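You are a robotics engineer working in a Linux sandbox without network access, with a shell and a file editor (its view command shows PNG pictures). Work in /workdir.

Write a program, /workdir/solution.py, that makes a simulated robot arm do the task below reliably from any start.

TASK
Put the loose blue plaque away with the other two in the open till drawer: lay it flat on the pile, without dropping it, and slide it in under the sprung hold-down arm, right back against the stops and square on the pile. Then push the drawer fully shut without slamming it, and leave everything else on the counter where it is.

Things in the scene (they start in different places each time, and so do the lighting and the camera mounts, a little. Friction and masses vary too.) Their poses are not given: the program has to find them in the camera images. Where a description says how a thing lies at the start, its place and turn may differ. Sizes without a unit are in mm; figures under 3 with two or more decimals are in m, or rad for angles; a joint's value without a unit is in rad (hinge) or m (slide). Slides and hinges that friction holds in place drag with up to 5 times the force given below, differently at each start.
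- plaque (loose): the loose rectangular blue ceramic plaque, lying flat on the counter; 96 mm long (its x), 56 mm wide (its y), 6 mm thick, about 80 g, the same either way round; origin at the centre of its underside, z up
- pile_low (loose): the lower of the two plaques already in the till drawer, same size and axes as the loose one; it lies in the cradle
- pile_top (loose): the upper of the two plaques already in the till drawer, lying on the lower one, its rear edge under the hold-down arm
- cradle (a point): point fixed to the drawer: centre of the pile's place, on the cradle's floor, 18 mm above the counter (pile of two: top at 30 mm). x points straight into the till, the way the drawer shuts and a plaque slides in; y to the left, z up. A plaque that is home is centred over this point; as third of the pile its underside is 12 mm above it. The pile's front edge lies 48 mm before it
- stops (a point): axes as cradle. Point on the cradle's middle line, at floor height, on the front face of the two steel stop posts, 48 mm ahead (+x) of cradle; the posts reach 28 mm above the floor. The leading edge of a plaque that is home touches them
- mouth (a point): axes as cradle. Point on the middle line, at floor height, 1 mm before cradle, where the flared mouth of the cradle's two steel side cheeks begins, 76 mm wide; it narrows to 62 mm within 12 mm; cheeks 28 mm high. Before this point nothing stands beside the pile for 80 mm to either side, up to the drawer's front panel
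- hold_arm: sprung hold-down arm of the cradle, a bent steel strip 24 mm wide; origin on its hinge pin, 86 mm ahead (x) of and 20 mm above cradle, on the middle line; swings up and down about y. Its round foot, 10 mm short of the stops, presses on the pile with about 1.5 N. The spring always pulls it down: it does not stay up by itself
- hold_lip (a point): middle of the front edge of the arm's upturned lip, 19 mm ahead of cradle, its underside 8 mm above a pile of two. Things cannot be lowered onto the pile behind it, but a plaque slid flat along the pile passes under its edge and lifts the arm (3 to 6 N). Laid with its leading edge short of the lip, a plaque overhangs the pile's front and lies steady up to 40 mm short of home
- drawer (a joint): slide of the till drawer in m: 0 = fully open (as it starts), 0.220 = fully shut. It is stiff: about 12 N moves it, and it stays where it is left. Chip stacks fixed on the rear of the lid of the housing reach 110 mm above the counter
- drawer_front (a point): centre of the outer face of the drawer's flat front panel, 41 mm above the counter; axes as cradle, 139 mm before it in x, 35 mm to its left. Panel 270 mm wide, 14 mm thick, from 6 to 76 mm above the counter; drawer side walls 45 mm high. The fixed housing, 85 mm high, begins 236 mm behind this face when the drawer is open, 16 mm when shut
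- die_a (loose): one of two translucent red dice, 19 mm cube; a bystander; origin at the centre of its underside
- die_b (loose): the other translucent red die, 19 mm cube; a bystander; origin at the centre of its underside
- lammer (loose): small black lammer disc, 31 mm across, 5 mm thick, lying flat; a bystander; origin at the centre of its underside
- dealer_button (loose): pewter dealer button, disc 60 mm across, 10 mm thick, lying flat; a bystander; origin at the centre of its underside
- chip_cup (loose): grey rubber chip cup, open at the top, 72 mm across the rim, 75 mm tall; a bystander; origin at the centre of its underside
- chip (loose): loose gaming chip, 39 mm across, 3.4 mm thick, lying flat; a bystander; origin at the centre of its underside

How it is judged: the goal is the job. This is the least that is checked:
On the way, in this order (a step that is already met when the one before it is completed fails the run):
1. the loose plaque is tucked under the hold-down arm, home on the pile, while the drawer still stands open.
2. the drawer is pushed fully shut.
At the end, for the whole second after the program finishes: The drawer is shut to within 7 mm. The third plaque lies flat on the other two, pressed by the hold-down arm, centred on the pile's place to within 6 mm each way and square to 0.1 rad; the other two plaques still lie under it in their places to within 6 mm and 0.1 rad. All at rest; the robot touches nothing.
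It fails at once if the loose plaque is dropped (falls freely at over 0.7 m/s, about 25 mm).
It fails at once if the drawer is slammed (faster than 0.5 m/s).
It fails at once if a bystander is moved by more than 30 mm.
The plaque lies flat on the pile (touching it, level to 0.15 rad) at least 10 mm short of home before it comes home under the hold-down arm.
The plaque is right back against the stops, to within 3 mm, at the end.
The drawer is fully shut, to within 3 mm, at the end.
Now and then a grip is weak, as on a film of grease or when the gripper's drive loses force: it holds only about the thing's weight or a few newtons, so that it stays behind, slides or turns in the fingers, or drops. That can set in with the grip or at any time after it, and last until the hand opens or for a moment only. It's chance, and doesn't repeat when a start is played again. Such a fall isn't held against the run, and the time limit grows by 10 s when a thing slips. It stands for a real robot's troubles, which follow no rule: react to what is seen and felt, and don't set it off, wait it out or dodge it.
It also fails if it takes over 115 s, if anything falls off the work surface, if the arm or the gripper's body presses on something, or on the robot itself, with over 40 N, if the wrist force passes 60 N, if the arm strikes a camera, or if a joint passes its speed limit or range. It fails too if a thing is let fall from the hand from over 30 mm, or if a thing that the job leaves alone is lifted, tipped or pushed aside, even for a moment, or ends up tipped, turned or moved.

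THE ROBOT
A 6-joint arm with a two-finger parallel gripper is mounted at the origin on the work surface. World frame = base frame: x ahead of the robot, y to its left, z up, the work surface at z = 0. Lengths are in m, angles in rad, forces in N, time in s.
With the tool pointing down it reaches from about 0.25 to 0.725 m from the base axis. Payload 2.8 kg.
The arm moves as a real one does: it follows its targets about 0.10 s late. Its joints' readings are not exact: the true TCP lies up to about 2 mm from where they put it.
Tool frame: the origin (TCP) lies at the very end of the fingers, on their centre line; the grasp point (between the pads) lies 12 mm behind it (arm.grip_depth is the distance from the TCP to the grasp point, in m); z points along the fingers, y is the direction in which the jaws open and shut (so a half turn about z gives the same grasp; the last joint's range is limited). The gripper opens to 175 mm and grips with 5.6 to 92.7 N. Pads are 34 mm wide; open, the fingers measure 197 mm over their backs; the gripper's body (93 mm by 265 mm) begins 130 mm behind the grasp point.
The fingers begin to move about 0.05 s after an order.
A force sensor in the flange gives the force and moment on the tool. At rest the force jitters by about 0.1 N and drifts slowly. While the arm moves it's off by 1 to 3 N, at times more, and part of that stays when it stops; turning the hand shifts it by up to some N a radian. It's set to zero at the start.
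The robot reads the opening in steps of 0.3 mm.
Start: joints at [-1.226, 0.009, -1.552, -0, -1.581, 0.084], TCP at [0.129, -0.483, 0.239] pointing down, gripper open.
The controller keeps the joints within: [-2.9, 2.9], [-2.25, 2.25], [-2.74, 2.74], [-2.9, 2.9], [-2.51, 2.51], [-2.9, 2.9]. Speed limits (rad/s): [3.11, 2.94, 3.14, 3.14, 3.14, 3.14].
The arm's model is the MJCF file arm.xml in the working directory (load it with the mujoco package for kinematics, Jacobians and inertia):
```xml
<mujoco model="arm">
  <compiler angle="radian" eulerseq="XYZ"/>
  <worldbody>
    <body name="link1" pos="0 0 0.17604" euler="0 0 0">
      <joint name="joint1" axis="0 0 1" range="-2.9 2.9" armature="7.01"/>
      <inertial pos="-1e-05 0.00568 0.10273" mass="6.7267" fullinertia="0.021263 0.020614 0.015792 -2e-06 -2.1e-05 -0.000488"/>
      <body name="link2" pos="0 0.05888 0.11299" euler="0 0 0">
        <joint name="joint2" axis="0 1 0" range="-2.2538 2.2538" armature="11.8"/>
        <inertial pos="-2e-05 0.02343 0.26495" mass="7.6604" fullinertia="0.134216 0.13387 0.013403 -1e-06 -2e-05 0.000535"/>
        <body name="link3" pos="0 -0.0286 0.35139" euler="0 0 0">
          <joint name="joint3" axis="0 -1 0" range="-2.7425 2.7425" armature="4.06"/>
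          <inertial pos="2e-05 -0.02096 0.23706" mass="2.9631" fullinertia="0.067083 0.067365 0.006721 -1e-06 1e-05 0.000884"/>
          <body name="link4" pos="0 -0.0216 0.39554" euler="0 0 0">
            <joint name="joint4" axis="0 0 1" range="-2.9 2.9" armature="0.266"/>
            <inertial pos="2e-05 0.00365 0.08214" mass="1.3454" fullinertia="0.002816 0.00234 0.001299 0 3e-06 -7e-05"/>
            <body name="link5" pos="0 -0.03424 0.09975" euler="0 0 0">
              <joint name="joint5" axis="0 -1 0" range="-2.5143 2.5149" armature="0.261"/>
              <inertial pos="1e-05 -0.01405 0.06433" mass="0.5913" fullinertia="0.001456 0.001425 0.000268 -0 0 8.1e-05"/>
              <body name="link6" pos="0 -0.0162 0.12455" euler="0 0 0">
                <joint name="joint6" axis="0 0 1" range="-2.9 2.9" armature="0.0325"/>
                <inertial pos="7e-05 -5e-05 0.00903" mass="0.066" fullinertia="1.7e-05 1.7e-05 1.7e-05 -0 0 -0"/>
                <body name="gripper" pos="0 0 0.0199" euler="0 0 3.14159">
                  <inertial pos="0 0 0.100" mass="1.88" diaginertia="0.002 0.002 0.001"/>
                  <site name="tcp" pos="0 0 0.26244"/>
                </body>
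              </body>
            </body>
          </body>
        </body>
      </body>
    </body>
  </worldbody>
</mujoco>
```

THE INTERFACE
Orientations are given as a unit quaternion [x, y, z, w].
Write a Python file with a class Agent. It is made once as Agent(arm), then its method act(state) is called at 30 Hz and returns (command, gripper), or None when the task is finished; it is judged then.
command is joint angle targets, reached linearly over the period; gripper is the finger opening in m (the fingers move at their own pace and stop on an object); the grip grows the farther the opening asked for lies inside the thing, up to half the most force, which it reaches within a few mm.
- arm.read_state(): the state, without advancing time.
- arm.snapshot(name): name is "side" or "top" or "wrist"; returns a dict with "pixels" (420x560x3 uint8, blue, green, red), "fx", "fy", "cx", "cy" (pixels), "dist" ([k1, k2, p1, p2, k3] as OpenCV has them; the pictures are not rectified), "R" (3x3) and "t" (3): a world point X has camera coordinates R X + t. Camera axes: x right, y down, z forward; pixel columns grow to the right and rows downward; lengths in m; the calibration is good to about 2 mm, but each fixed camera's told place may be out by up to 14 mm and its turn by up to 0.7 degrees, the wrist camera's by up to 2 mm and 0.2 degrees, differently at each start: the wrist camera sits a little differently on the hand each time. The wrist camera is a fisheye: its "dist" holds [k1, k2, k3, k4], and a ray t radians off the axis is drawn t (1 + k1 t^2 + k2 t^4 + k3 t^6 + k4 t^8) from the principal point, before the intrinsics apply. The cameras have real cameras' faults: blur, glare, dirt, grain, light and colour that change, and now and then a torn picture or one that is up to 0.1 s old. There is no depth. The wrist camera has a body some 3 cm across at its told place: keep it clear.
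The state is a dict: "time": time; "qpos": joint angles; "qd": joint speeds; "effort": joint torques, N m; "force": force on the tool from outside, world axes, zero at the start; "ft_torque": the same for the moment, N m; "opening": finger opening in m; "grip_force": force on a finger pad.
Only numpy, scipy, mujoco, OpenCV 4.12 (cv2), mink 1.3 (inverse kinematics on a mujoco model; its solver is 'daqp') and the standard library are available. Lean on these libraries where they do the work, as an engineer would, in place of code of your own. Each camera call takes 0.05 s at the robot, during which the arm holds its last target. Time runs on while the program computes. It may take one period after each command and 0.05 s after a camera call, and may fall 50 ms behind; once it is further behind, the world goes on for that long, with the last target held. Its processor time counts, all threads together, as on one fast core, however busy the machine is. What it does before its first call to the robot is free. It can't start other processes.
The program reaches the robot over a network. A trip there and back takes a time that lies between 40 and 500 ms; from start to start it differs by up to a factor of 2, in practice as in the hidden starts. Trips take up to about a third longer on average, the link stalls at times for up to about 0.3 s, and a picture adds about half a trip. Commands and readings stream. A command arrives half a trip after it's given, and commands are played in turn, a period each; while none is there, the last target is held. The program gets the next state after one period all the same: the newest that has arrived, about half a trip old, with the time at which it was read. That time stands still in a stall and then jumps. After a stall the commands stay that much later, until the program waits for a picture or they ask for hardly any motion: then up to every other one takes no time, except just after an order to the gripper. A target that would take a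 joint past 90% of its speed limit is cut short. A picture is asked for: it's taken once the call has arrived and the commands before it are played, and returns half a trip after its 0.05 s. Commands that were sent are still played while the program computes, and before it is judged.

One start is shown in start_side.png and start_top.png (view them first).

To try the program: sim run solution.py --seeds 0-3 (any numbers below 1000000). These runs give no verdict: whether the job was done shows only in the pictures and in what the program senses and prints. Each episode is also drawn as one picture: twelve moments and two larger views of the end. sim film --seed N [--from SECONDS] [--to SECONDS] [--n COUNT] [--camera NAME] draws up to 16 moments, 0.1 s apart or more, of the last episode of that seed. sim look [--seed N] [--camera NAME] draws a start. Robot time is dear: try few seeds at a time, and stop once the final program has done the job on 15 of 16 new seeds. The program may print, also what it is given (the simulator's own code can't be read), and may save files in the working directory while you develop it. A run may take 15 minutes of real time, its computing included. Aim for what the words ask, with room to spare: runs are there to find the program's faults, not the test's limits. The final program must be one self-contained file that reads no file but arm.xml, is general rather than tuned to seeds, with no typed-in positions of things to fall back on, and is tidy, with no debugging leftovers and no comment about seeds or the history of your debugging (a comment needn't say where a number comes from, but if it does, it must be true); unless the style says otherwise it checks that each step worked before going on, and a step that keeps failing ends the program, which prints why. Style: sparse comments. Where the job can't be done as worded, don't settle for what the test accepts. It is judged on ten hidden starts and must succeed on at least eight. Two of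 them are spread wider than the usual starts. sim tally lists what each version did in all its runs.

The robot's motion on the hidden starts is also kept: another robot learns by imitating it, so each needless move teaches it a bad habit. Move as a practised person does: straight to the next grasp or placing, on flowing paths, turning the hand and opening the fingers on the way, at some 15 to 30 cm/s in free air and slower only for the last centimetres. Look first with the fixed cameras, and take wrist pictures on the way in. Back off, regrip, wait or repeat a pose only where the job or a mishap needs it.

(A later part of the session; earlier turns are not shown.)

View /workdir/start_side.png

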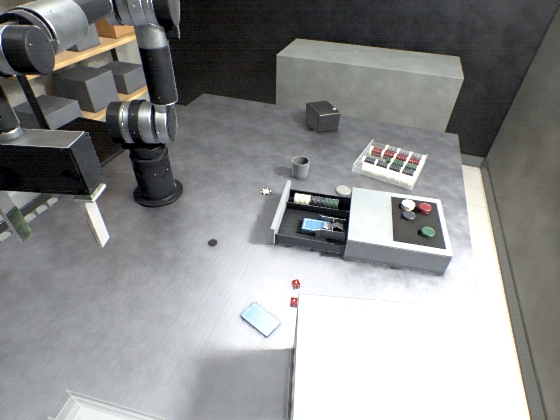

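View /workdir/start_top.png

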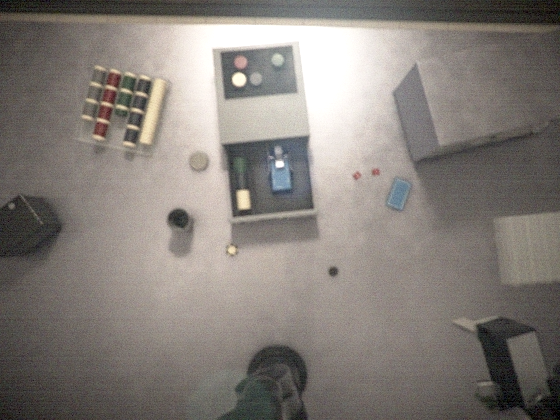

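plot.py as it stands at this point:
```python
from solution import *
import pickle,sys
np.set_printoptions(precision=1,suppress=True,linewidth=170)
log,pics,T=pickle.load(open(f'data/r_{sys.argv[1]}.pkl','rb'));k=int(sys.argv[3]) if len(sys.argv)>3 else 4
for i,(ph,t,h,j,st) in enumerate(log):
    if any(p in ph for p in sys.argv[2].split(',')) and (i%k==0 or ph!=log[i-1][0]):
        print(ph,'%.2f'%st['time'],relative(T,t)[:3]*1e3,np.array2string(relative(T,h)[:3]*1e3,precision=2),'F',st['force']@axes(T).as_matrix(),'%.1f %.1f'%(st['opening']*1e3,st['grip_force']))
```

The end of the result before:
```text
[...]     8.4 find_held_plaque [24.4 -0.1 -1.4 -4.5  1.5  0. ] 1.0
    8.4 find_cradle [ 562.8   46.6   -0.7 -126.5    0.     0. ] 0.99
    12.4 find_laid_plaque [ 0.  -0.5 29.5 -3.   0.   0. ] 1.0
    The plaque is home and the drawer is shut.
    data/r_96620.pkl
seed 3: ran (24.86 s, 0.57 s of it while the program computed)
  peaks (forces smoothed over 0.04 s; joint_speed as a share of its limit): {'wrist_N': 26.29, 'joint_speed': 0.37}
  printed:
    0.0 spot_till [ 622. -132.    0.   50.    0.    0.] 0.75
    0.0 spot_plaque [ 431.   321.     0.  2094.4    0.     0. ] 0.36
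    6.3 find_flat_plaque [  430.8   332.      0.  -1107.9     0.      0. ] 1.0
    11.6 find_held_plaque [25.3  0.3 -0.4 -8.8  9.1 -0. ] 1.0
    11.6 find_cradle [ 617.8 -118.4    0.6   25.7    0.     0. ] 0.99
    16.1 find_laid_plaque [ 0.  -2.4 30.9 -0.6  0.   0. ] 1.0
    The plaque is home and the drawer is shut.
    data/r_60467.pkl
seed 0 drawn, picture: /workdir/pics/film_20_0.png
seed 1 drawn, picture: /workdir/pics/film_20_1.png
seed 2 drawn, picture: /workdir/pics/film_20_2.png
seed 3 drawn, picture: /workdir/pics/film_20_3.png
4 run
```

```bash
cd /workdir; python plot.py 60467 pick,lay,slide,shut 4; echo; python plot.py 78699 pick,lay,seek 3 | head -45;  python plot.py 96620 shut 5|tail -30
```

View /workdir/pics/film_20_3.png

```text
pick/move 6.47 [-197.6  482.9   94.9] [-197.73  482.81   95.13] F [-0.2  0.1 -0.3] 74.0 0.0
pick/move 6.59 [-196.1  482.    86.3] [-197.71  482.85   95.04] F [-0.1  0.1  0. ] 74.0 0.0
pick/move 6.72 [-191.6  479.7   62.4] [-197.68  482.87   95.01] F [-0.2  0.3 -0. ] 74.0 0.0
pick/move 6.85 [-187.6  477.5   38.1] [-197.67  482.88   95.  ] F [-0.5  0.2 -0.1] 74.0 0.0
pick/move 7.00 [-186.6  477.    20.2] [-197.62  482.93   94.96] F [-0.4 -0.2  0.4] 74.0 0.0
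pick/move 7.12 [-186.6  477.     7.4] [-195.7   484.8    92.69] F [-0.1 -0.2  0.3] 74.0 0.0
pick/move 7.26 [-186.6  477.     2.2] [-192.49  483.85   74.1 ] F [-0.6 -0.1 -0.4] 74.0 0.0
pick/move 7.32 [-186.6  477.     1. ] [-191.01  482.03   62.07] F [-0.9 -0.5 -0.3] 74.0 0.0
pick/grip/hold 7.46 [-186.6  477.     1. ] [-187.8   478.77   35.53] F [ 0.2 -0.3 -1.5] 74.0 0.0
pick/grip/hold 7.53 [-186.6  477.     1. ] [-187.17  478.09   24.87] F [ 1.5 -0.8 -1.3] 74.0 0.0
pick/grip/hold 7.65 [-186.6  477.     1. ] [-187.13  477.63   12.29] F [ 0.2 -0.3 -1.9] 74.0 0.0
pick/grip/hold 7.80 [-186.6  477.     1. ] [-186.55  477.77    5.68] F [-0.3 -1.1 -0.7] 74.0 0.0
pick/grip/hold 7.93 [-186.6  477.     1. ] [-186.61  477.4     1.93] F [-0.3 -0.3 -0.3] 74.0 0.0
pick/grip/hold 8.06 [-186.6  477.     1. ] [-186.54  477.27    1.28] F [-0.1 -0.2 -0.3] 63.7 0.0
lay/move 8.13 [-186.6  477.     1. ] [-186.48  477.28    1.27] F [-0.7 -0.3 -0.6] 55.4 46.3
lay/move 8.20 [-186.6  477.     1.8] [-186.47  477.27    1.28] F [-0.4 -0.1 -1.1] 55.4 46.3
lay/move 8.32 [-186.6  477.    10.6] [-186.47  477.26    1.27] F [-0.7 -0.2 -1.4] 55.4 46.3
lay/move 8.46 [-186.1  474.6   31.3] [-186.47  477.25    1.26] F [-0.5 -0.   0.4] 55.4 46.3
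lay/move 8.60 [-183.2  461.6   56.6] [-186.47  477.25    1.27] F [-0.3  0.1  0.3] 55.4 46.3
lay/move 8.72 [-177.9  438.2   80.5] [-186.47  477.25    1.27] F [-0.2  0.1  0.4] 55.4 46.3
lay/move 8.87 [-171.3  408.5   93.2] [-187.85  475.95    2.08] F [-1.1 -0.4 -4.5] 55.4 46.3
lay/move 8.99 [-163.6  374.2   95. ] [-188.97  474.17   15.86] F [-0.  -0.4 -3.5] 55.4 46.3
lay/move 9.12 [-155.7  339.1   95. ] [-185.69  469.25   42.04] F [-0.1  0.5 -2.1] 55.4 46.3
lay/move 9.26 [-147.8  303.9   95. ] [-181.01  451.36   68.25] F [-1.9  0.9 -1.8] 55.4 46.3
lay/move 9.38 [-139.9  268.8   95. ] [-173.11  428.15   89.04] F [-1.5  0.9 -0. ] 55.4 46.3
lay/move 9.53 [-132.   233.7   95. ] [-165.26  393.68   96.66] F [-1.   0.   0.1] 55.4 46.3
lay/move 9.65 [-124.2  198.5   95. ] [-158.55  360.08   96.47] F [-1.3 -0.6 -1.6] 55.4 46.3
lay/move 9.79 [-116.3  163.4   95. ] [-150.59  322.22   96.28] F [-1.6  0.9 -1.4] 55.4 46.3
lay/move 9.93 [-108.4  128.3   95. ] [-142.35  284.71   96.34] F [-2.2 -0.5 -0.4] 55.4 46.3
lay/move 10.06 [-100.5   93.2   95. ] [-134.98  251.69   96.36] F [-0.9  1.5 -2.4] 55.4 46.3
lay/move 10.19 [-92.6  58.   95. ] [-127.69  216.31   96.36] F [-0.9  0.9 -1.9] 55.4 46.3
lay/move 10.32 [-84.8  23.1  95. ] [-120.42  181.04   96.62] F [-2.3 -1.2 -1.9] 55.4 46.3
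lay/move 10.46 [-78.5  -4.9  95. ] [-112.13  145.96   96.78] F [-3.4 -0.7 -1.9] 55.4 46.3
lay/move 10.59 [-76.2 -15.4  95. ] [-103.75  110.83   96.78] F [-1.5 -0.6 -2. ] 55.4 46.3
lay/look/hold 10.72 [-76.  -16.1  95. ] [-95.92  75.65  96.83] F [-0.2  0.2 -3.2] 55.4 46.3
lay/look 10.85 [-76.  -16.1  95. ] [-76.17 -16.82  95.36] F [-0.1  1.2 -2.6] 55.4 46.3
lay/move 11.72 [-76.  -16.1  94.9] [-76.15 -16.58  95.14] F [-2.   0.3 -2.2] 55.4 46.3
lay/move 11.82 [-74.9 -14.8  91.8] [-76.09 -16.34  95.05] F [-2.  -0.3 -2.4] 55.4 46.3
lay/move 11.96 [-69.6  -9.1  77.4] [-76.02 -16.15  95.02] F [-1.6  0.3 -2.3] 55.4 46.3
lay/move 12.08 [-63.8  -2.9  60.8] [-76.01 -16.1   95.  ] F [-1.7  0.  -2.2] 55.4 46.3
lay/move 12.20 [-61.1  -1.   49.3] [-76.01 -16.08  95.  ] F [-2.  -0.1 -2.3] 55.4 46.3
lay/move 12.36 [-59.9  -0.9  40.2] [-76.14 -15.41  94.02] F [-2.4 -0.7 -0.6] 55.4 46.3
lay/move 12.47 [-59.3  -0.9  34.2] [-70.97 -12.34  86.83] F [-1.9 -1.3 -0.3] 55.4 46.3
lay/move 12.62 [-59.2  -0.9  31.7] [-65.38  -4.76  67.  ] F [-1.5 -0.8 -1.8] 55.4 46.3
lay/move 12.76 [-59.2  -0.9  31.3] [-62.36  -0.56  51.91] F [-1.4  0.1 -2.3] 55.4 46.3
lay/feel 12.78 [-59.2  -0.9  31.2] [-61.97  -0.36  49.93] F [-2.   0.6 -1.8] 55.4 46.3
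lay/feel 12.89 [-59.2  -0.9  31.1] [-60.39  -0.49  43.  ] F [-0.9 -0.3 -2.6] 55.4 46.3
lay/feel 13.02 [-59.2  -0.9  30.9] [-59.41  -0.65  36.39] F [-0.9  0.1 -1.7] 55.4 46.3
lay/feel 13.15 [-59.2  -0.9  30.7] [-59.31  -0.67  32.47] F [-1.2 -0.4 -2.1] 55.4 46.3
lay/feel 13.28 [-59.2  -0.9  30.5] [-59.15  -0.69  31.54] F [-2.  -0.9 -1.6] 55.4 46.3
lay/feel 13.41 [-59.2  -0.9  30.3] [-58.95  -0.73  31.54] F [-1.4 -0.5 -1.9] 55.4 46.3
lay/move 13.55 [-59.2  -0.9  30.4] [-58.91  -0.74  31.34] F [-1.5  0.4  1. ] 55.4 46.3
slide_home/move 13.68 [-59.2  -0.9  31.3] [-58.91  -0.74  31.27] F [-1.8  0.5  3.4] 55.4 46.3
slide_home/move 13.82 [-56.2  -0.9  31.3] [-58.91  -0.76  31.19] F [-2.4  1.2  6.4] 55.4 46.3
slide_home/move 13.95 [-50.2  -0.9  31.3] [-58.91  -0.76  31.17] F [-3.1  1.7  7.4] 55.4 46.3
slide_home/move 14.09 [-44.2  -0.9  31.3] [-58.91  -0.76  31.14] F [-3.7  1.8  8.4] 55.4 46.3
slide_home/move 14.21 [-38.2  -0.9  31.3] [-58.91  -0.76  31.15] F [-3.6  1.6  8.4] 55.4 46.3
slide_home/move 14.34 [-32.2  -0.9  31.3] [-58.59  -0.95  31.03] F [-6.2  1.7 13.6] 55.4 46.3
slide_home/move 14.49 [-27.7  -0.9  31.3] [-53.24  -2.27  31.08] F [-6.8  0.6 12.8] 55.4 46.3
slide_home/move 14.62 [-25.6  -0.9  31.3] [-48.12  -2.78  31.09] F [-9.5 -1.1 16. ] 55.4 46.3
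slide_home/move 14.75 [-24.1  -0.9  31.3] [-42.68  -2.91  31.1 ] F [-10.4  -0.   16.4] 55.4 46.3
slide_home/hold 14.88 [-24.   -0.9  31.3] [-36.93  -2.93  31.11] F [-12.1  -0.3  17.8] 55.4 46.3
slide_home/release/hold 15.03 [-24.   -0.9  31.3] [-30.57  -2.99  31.1 ] F [-10.   -1.4  16.9] 55.4 46.3
slide_home/release/hold 15.13 [-24.   -0.9  31.3] [-28.21  -2.97  31.11] F [-9.4 -0.5 17.5] 55.4 46.3
slide_home/look/hold 15.21 [-24.   -0.9  31.3] [-27.05  -2.97  31.12] F [-9.5 -0.4 16.8] 55.4 46.3
slide_home/look/hold 15.29 [-24.   -0.9  31.3] [-26.04  -2.97  31.11] F [-9.1 -0.5 17.2] 55.4 46.3
slide_home/look 15.36 [-24.   -0.9  31.3] [-24.16  -1.2   30.89] F [-9.2 -0.4 17.2] 55.4 46.3
shut_drawer/move 16.13 [-24.   -0.9  31.4] [-24.12  -1.15  30.92] F [-1.4 -0.8 -0.9] 74.0 0.0
shut_drawer/move 16.15 [-24.1  -0.9  31.6] [-24.09  -1.13  30.93] F [-1.5 -0.6 -0.9] 74.0 0.0
shut_drawer/move 16.30 [-25.1  -0.9  37.4] [-23.95  -1.02  31.02] F [-1.4 -0.7 -0.3] 74.0 0.0
shut_drawer/move 16.43 [-31.4   1.6  54.2] [-23.9   -0.97  31.05] F [-1.9 -0.9 -0.8] 74.0 0.0
shut_drawer/move 16.57 [-49.7  12.4  73. ] [-23.86  -0.95  31.08] F [-1.6 -0.5 -0.5] 74.0 0.0
shut_drawer/move 16.70 [-77.   27.   87.5] [-23.84  -0.94  31.09] F [-1.9 -0.6 -0.4] 74.0 0.0
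shut_drawer/move 16.83 [-109.3   34.2   94.2] [-25.39  -0.69  32.22] F [-0.5  0.4 -3.3] 74.0 0.0
shut_drawer/move 16.97 [-143.9   35.    94.3] [-28.97   0.28  46.07] F [-0.2 -0.5 -1.1] 74.0 0.0
shut_drawer/move 17.10 [-167.6   35.    86.3] [-40.58   7.44  67.76] F [ 0.5 -0.3  0. ] 74.0 0.0
shut_drawer/move 17.22 [-172.1   35.    70. ] [-62.1   20.14  82.76] F [0.3 0.1 0.5] 74.0 0.0
shut_drawer/move 17.37 [-166.3   35.    59. ] [-96.01  32.67  94.87] F [-0.3 -0.  -0.6] 74.0 0.0
shut_drawer/move 17.49 [-159.5   35.    55.6] [-128.9    36.35   96.96] F [-1.6  0.5 -2.3] 74.0 0.0
shut_drawer/move 17.63 [-154.1   35.    55. ] [-160.6    37.12   92.9 ] F [-3.  -0.6  0.5] 74.0 0.0
shut_drawer/move 17.76 [-145.1   35.    55. ] [-170.33   36.87   80.42] F [-2.2 -0.2 -1.5] 74.0 0.0
shut_drawer/move 17.89 [-128.5   35.    55. ] [-167.6    36.23   64.92] F [-1.5 -0.4 -0.5] 74.0 0.0
shut_drawer/move 18.02 [-108.6   35.    55. ] [-163.58   35.74   55.  ] F [-2.  -1.1 -1.5] 74.0 0.0
shut_drawer/move 18.17 [-88.6  35.   55. ] [-156.59   34.89   54.34] F [-0.8 -1.2 -1. ] 74.0 0.0
shut_drawer/move 18.29 [-68.6  35.   55. ] [-152.63   34.75   54.54] F [-15.3   5.5   3.7] 74.0 6.7
shut_drawer/move 18.43 [-48.6  35.   55. ] [-140.02   34.77   54.46] F [-16.7   6.4   2.5] 74.0 6.9
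shut_drawer/move 18.55 [-28.6  35.   55. ] [-121.92   34.81   54.41] F [-13.9   7.6   4.5] 74.0 6.7
shut_drawer/move 18.70 [-8.6 35.  55. ] [-99.    34.87  54.38] F [-15.9   8.4   5.3] 74.0 6.6
shut_drawer/move 18.83 [11.4 35.  55. ] [-78.99  34.93  54.36] F [-14.6   6.7   6.3] 74.0 6.6
shut_drawer/move 18.97 [31. 35. 55.] [-58.99  34.97  54.34] F [-15.2   8.6   6.3] 74.0 6.6
shut_drawer/move 19.09 [46. 35. 55.] [-40.23  35.02  54.32] F [-15.1   7.7   4.5] 74.0 6.6
shut_drawer/move 19.23 [52.6 35.  55. ] [-18.97  35.08  54.31] F [-15.1   7.1   4.8] 74.0 6.6
shut_drawer/move 19.36 [56.1 35.  55. ] [-0.2  35.13 54.29] F [-15.5   6.9   5.1] 74.0 6.6
shut_drawer/move 19.50 [59.4 35.  55. ] [21.03 35.18 54.27] F [-13.8   7.7   4.2] 74.0 6.6
shut_drawer/move 19.63 [62. 35. 55.] [39.09 35.22 54.21] F [-12.    8.7   8.6] 74.0 6.0
shut_drawer/move 19.75 [62.9 35.  55. ] [48.53 35.11 54.04] F [-12.1   6.9   8.3] 74.0 5.8
shut_drawer/feel 19.88 [63.1 35.  55. ] [52.39 35.09 54.03] F [-13.2   7.9   5.3] 74.0 6.1
shut_drawer/feel 20.02 [63.5 35.  55. ] [55.45 35.1  54.04] F [-14.6   7.9   4.3] 74.0 6.1
shut_drawer/feel 20.16 [63.9 35.  55. ] [58.6  35.1  54.04] F [-13.6   7.3   3.9] 74.0 6.0
shut_drawer/feel 20.30 [64.3 35.  55. ] [60.54 35.1  54.03] F [-14.1   7.8   4.2] 74.0 5.9
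shut_drawer/feel 20.43 [64.7 35.  55. ] [60.75 35.11 54.04] F [-14.5   7.8   3.4] 74.0 5.9
shut_drawer/feel 20.55 [65.1 35.  55. ] [60.84 35.11 54.04] F [-14.4   7.9   3.5] 74.0 6.1
shut_drawer/feel 20.70 [65.5 35.  55. ] [61.32 35.11 54.04] F [-14.5   7.3   3.8] 74.0 6.0
shut_drawer/feel 20.82 [65.9 35.  55. ] [61.72 35.11 54.04] F [-14.3   7.8   3.1] 74.0 6.0
shut_drawer/feel 20.96 [66.3 35.  55. ] [62.11 35.11 54.04] F [-13.8   7.8   3.6] 74.0 6.0
shut_drawer/feel 21.09 [66.7 35.  55. ] [62.52 35.11 54.04] F [-14.    7.1   3.1] 74.0 6.0
shut_drawer/feel 21.23 [67.1 35.  55. ] [62.92 35.11 54.04] F [-14.1   7.8   4.1] 74.0 6.0
shut_drawer/feel 21.35 [67.5 35.  55. ] [63.29 35.11 54.04] F [-13.9   7.4   3.7] 74.0 6.0
shut_drawer/feel 21.49 [67.9 35.  55. ] [63.72 35.12 54.04] F [-13.3   7.5   3.9] 74.0 6.0
shut_drawer/feel 21.62 [68.3 35.  55. ] [64.12 35.12 54.04] F [-13.8   7.3   3.8] 74.0 6.0
shut_drawer/feel 21.77 [68.7 35.  55. ] [64.55 35.12 54.04] F [-13.5   7.5   4.2] 74.0 6.0
shut_drawer/feel 21.88 [69.1 35.  55. ] [64.55 35.12 54.05] F [-14.5   7.7   5.1] 74.0 6.8
shut_drawer/feel 22.02 [69.5 35.  55. ] [64.53 35.12 54.05] F [-16.5   8.    5.8] 74.0 7.5
shut_drawer/feel 22.16 [69.9 35.  55. ] [64.52 35.12 54.06] F [-17.7   7.9   6.3] 74.0 8.2
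shut_drawer/move 22.23 [70. 35. 55.] [64.52 35.13 54.07] F [-18.4   8.    7.1] 74.0 8.5
shut_drawer/move 22.29 [69.6 35.  55.1] [64.51 35.12 54.07] F [-19.1   8.1   7.8] 74.0 8.8
shut_drawer/move 22.43 [64.8 35.  56. ] [64.51 35.12 54.09] F [-20.6   8.6   8.7] 74.0 9.5
shut_drawer/move 22.56 [53.6 35.  59.1] [64.5  35.12 54.09] F [-21.7   8.6   9.6] 74.0 10.2
shut_drawer/move 22.70 [40.5 35.  69.7] [64.49 35.12 54.11] F [-23.4   9.   10.4] 74.0 10.9
shut_drawer/move 22.82 [29.5 35.  86.3] [64.48 35.12 54.11] F [-23.6   9.   11. ] 74.0 11.1
shut_drawer/move 22.97 [24.9 35.  94.3] [64.45 35.09 54.02] F [-7.5  4.9  4.7] 74.0 3.6

pick/move 4.61 [-121.6 -216.5   94.9] [-121.63 -216.38   95.08] F [ 2.2 -1.  -0.3] 74.0 0.0
pick/move 4.64 [-121.6 -216.7   94.3] [-121.62 -216.38   95.06] F [ 2.6 -1.2 -0.3] 74.0 0.0
pick/move 4.74 [-122.6 -219.6   86.8] [-121.6  -216.38   95.03] F [ 2.2 -1.1 -0.3] 74.0 0.0
pick/move 4.84 [-124.6 -226.1   70.3] [-121.59 -216.38   95.01] F [ 2.3 -0.8 -0.2] 74.0 0.0
pick/move 4.94 [-126.8 -233.2   52. ] [-121.58 -216.38   95.  ] F [ 2.5 -1.  -0.2] 74.0 0.0
pick/move 5.04 [-128.3 -238.3   35.5] [-121.57 -216.39   95.  ] F [ 2.1 -1.5 -0.3] 74.0 0.0
pick/move 5.14 [-128.8 -239.6   22.3] [-120.8  -216.5    94.76] F [ 1.2 -1.2 -1. ] 74.0 0.0
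pick/move 5.24 [-128.8 -239.6   11.4] [-119.09 -218.68   90.03] F [ 3.6 -0.4  1.9] 74.0 0.0
pick/move 5.34 [-128.8 -239.6    4.7] [-121.47 -224.37   74.93] F [ 2.7 -0.4  1.5] 74.0 0.0
pick/move 5.44 [-128.8 -239.6    1.8] [-125.01 -231.56   55.77] F [ 2.1 -1.3  0.3] 74.0 0.0
pick/move 5.53 [-128.8 -239.6    1. ] [-127.15 -236.53   41.  ] F [ 2.3 -2.1  0.3] 74.0 0.0
pick/grip/hold 5.61 [-128.8 -239.6    1. ] [-128.23 -239.11   28.62] F [ 2.3 -0.9 -0.2] 74.0 0.0
pick/grip/hold 5.64 [-128.8 -239.6    1. ] [-128.35 -239.49   24.31] F [ 1.7 -1.5 -0.6] 74.0 0.0
pick/grip/hold 5.74 [-128.8 -239.6    1. ] [-128.45 -239.6    13.1 ] F [ 3.1 -0.9  0.2] 74.0 0.0
pick/grip/hold 5.84 [-128.8 -239.6    1. ] [-128.87 -239.52    5.47] F [ 3.6 -1.  -1.1] 74.0 0.0
pick/grip/hold 5.94 [-128.8 -239.6    1. ] [-128.8  -239.54    2.13] F [ 3.1 -1.2 -0.8] 74.0 0.0
pick/grip/hold 6.04 [-128.8 -239.6    1. ] [-128.45 -239.61    1.39] F [ 2.7 -0.7 -0.1] 74.0 0.0
pick/grip/hold 6.14 [-128.8 -239.6    1. ] [-128.34 -239.62    1.36] F [ 2.5 -0.4 -0.3] 60.2 0.0
lay/move 6.20 [-128.8 -239.6    1. ] [-128.35 -239.63    1.33] F [ 2.7 -0.4  0.8] 55.4 46.3
lay/move 6.24 [-128.8 -239.6    1.2] [-128.35 -239.63    1.33] F [ 2.5 -0.1  0.4] 55.4 46.3
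lay/move 6.34 [-128.8 -239.6    4.6] [-128.35 -239.63    1.33] F [ 2.9 -0.5  0.4] 55.4 46.3
lay/move 6.44 [-128.7 -239.5   14.9] [-128.47 -239.6     1.23] F [ 2.8 -0.5  0.2] 55.9 6.3
lay/move 6.54 [-128.2 -237.2   31.3] [-128.58 -239.59    1.16] F [ 2.8 -0.7  0.5] 55.9 5.6
lay/move 6.64 [-126.4 -228.6   50.1] [-128.6  -239.58    1.15] F [ 3.  -0.8  0.6] 55.9 5.6
lay/move 6.74 [-123.2 -213.5   69.3] [-128.6  -239.58    1.15] F [ 2.8 -0.5  0.4] 55.9 5.6
lay/move 6.84 [-119.4 -195.5   85. ] [-129.28 -239.45    1.4 ] F [ 3.9 -1.  -2. ] 55.9 5.6
seek_fallen/move 6.94 [-116.8 -183.1   91.4] [-132.2  -238.89    7.98] F [ 1.9 -0.9 -2.4] 52.7 0.0
seek_fallen/move 7.04 [-116.9 -183.4   92.4] [-130.8  -238.64   24.4 ] F [ 2.2 -2.4  0.1] 50.2 0.0
seek_fallen/move 7.14 [-117.8 -185.7   96.5] [-128.38 -233.02   43.84] F [ 1.5 -1.6  1. ] 50.0 0.0
seek_fallen/move 7.24 [-119.8 -190.9  103.8] [-125.1  -219.93   63.36] F [ 2.2 -0.8 -1.6] 50.0 0.0
seek_fallen/move 7.33 [-122.4 -197.5  111.7] [-120.97 -203.93   79.45] F [ 1.8 -1.   0.6] 50.0 0.0
seek_fallen/move 7.44 [-124.3 -202.4  117.4] [-116.18 -186.63   90.71] F [1.2 3.8 1.1] 55.6 0.0
seek_fallen/move 7.54 [-125.1 -204.3  119.7] [-116.73 -183.66   91.84] F [ 1.1  0.1 -0.5] 71.0 0.0
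seek_fallen/move 7.63 [-125.2 -204.6  120. ] [-118.6  -184.36   93.4 ] F [ 0.6  0.9 -1.6] 73.4 0.0
seek_fallen/look/hold 7.67 [-125.2 -204.6  120. ] [-119.25 -185.62   95.41] F [ 0.   0.7 -1.6] 73.7 0.0
seek_fallen/look/hold 7.73 [-125.2 -204.6  120. ] [-120.27 -188.35   99.37] F [ 0.9  1.7 -0.7] 74.0 0.0
seek_fallen/look 7.81 [-125.2 -204.6  120. ] [-125.36 -204.55  119.58] F [ 2.6  0.5 -0.9] 74.0 0.0
pick/move 8.88 [-125.2 -204.7  119.9] [-125.18 -204.58  119.98] F [ 2.5 -0.8 -0.5] 74.0 0.0
pick/move 8.97 [-125.6 -206.4  115.5] [-125.17 -204.57  119.98] F [ 2.7 -1.2 -0.3] 74.0 0.0
pick/move 9.08 [-126.8 -212.3  101.5] [-125.17 -204.57  119.99] F [ 2.2 -0.9 -0.3] 74.0 0.0
pick/move 9.18 [-128.4 -219.8   83.1] [-125.17 -204.57  119.99] F [ 2.3 -0.9 -0.2] 74.0 0.0
pick/move 9.28 [-130.1 -227.4   64.7] [-125.17 -204.57  119.99] F [ 2.5 -0.9 -0.2] 74.0 0.0
pick/move 9.38 [-131.6 -234.6   46.7] [-125.17 -204.57  119.99] F [ 2.7 -0.6 -0.5] 74.0 0.0
pick/move 9.48 [-132.5 -238.6   31.2] [-124.56 -205.79  119.05] F [3.1 0.  2.1] 74.0 0.0
pick/move 9.58 [-132.6 -239.3   18.8] [-124.02 -210.95  107.96] F [ 3.5 -0.3  1.9] 74.0 0.0
shut_drawer/move 14.78 [-43.9  35.   55. ] [-111.12   34.75   54.7 ] F [-14.8   3.2   6.5] 74.0 6.7
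shut_drawer/move 14.95 [-18.9  35.   55. ] [-85.1   34.87  54.64] F [-14.2  -2.3   8.2] 74.0 6.5
shut_drawer/move 15.11 [ 6.1 35.  55. ] [-61.15  34.91  54.61] F [-15.4  -0.    7.8] 74.0 6.6
shut_drawer/move 15.28 [30.7 35.  55. ] [-34.94  34.97  54.58] F [-14.5   1.2   8.2] 74.0 6.6
shut_drawer/move 15.44 [48.2 35.  55. ] [-11.22  35.02  54.57] F [-14.    0.7   7.7] 74.0 6.6
shut_drawer/move 15.62 [54.3 35.  55. ] [15.01 35.07 54.54] F [-13.3  -0.8   7.3] 74.0 6.6
shut_drawer/move 15.78 [58.5 35.  55. ] [37.28 35.14 54.46] F [-11.7  -0.2   8.9] 74.0 6.1
shut_drawer/move 15.94 [62. 35. 55.] [50.34 35.17 54.4 ] F [-11.    0.5   9.7] 74.0 5.8
shut_drawer/move 16.12 [63. 35. 55.] [54.43 35.17 54.43] F [-13.3   0.3   6.3] 74.0 6.2
shut_drawer/feel 16.21 [63.1 35.  55. ] [56.57 35.18 54.43] F [-11.9  -0.1   5.7] 74.0 6.1
shut_drawer/feel 16.27 [63.3 35.  55. ] [58.17 35.18 54.43] F [-12.2  -0.7   5.7] 74.0 6.1
shut_drawer/feel 16.44 [63.8 35.  55. ] [60.92 35.19 54.42] F [-11.9   0.5   6. ] 74.0 6.0
shut_drawer/feel 16.61 [64.3 35.  55. ] [61.27 35.19 54.43] F [-12.2   0.5   5.4] 74.0 6.0
shut_drawer/feel 16.78 [64.8 35.  55. ] [61.61 35.19 54.43] F [-12.5  -0.6   5.2] 74.0 6.0
shut_drawer/feel 16.95 [65.3 35.  55. ] [62.18 35.19 54.43] F [-12.5  -0.2   5.6] 74.0 6.1
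shut_drawer/feel 17.11 [65.8 35.  55. ] [62.62 35.19 54.43] F [-12.6  -0.    5.3] 74.0 6.0
shut_drawer/feel 17.27 [66.3 35.  55. ] [63.12 35.19 54.43] F [-12.7  -0.1   5.3] 74.0 6.0
shut_drawer/feel 17.45 [66.8 35.  55. ] [63.65 35.19 54.43] F [-12.6   0.2   4.9] 74.0 6.0
shut_drawer/feel 17.62 [67.3 35.  55. ] [64.15 35.19 54.42] F [-12.4  -0.2   5.4] 74.0 6.0
shut_drawer/feel 17.77 [67.8 35.  55. ] [64.62 35.2  54.43] F [-12.6  -0.2   5.5] 74.0 6.0
shut_drawer/feel 17.94 [68.3 35.  55. ] [65.13 35.2  54.43] F [-12.8  -0.1   5.4] 74.0 6.0
shut_drawer/feel 18.10 [68.8 35.  55. ] [65.6  35.2  54.43] F [-12.6   0.3   5.7] 74.0 6.0
shut_drawer/feel 18.28 [69.3 35.  55. ] [65.85 35.19 54.43] F [-14.    1.2   7.3] 74.0 6.8
shut_drawer/feel 18.45 [69.8 35.  55. ] [65.84 35.17 54.43] F [-15.9   1.8   8.2] 74.0 7.7
shut_drawer/move 18.52 [69.9 35.  55. ] [65.84 35.17 54.44] F [-17.    2.1   8.6] 74.0 8.2
shut_drawer/move 18.61 [68.9 35.  55.2] [65.84 35.17 54.43] F [-18.    2.3   9.2] 74.0 8.7
shut_drawer/move 18.77 [59.7 35.  57.3] [65.82 35.15 54.43] F [-19.8   3.1  10.3] 74.0 9.6
shut_drawer/move 18.94 [43.7 35.  67.5] [65.82 35.15 54.43] F [-20.5   3.4  11.1] 74.0 10.1
shut_drawer/move 18.97 [30.  35.  87.7] [65.82 35.15 54.43] F [-20.5   3.6  11.1] 74.0 10.1
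shut_drawer/move 19.28 [25.9 35.  94.9] [57.58 33.26 57.54] F [-1.2  0.7  0.4] 74.0 0.0
Exception ignored on flushing sys.stdout:
BrokenPipeError: [Errno 32] Broken pipe
```

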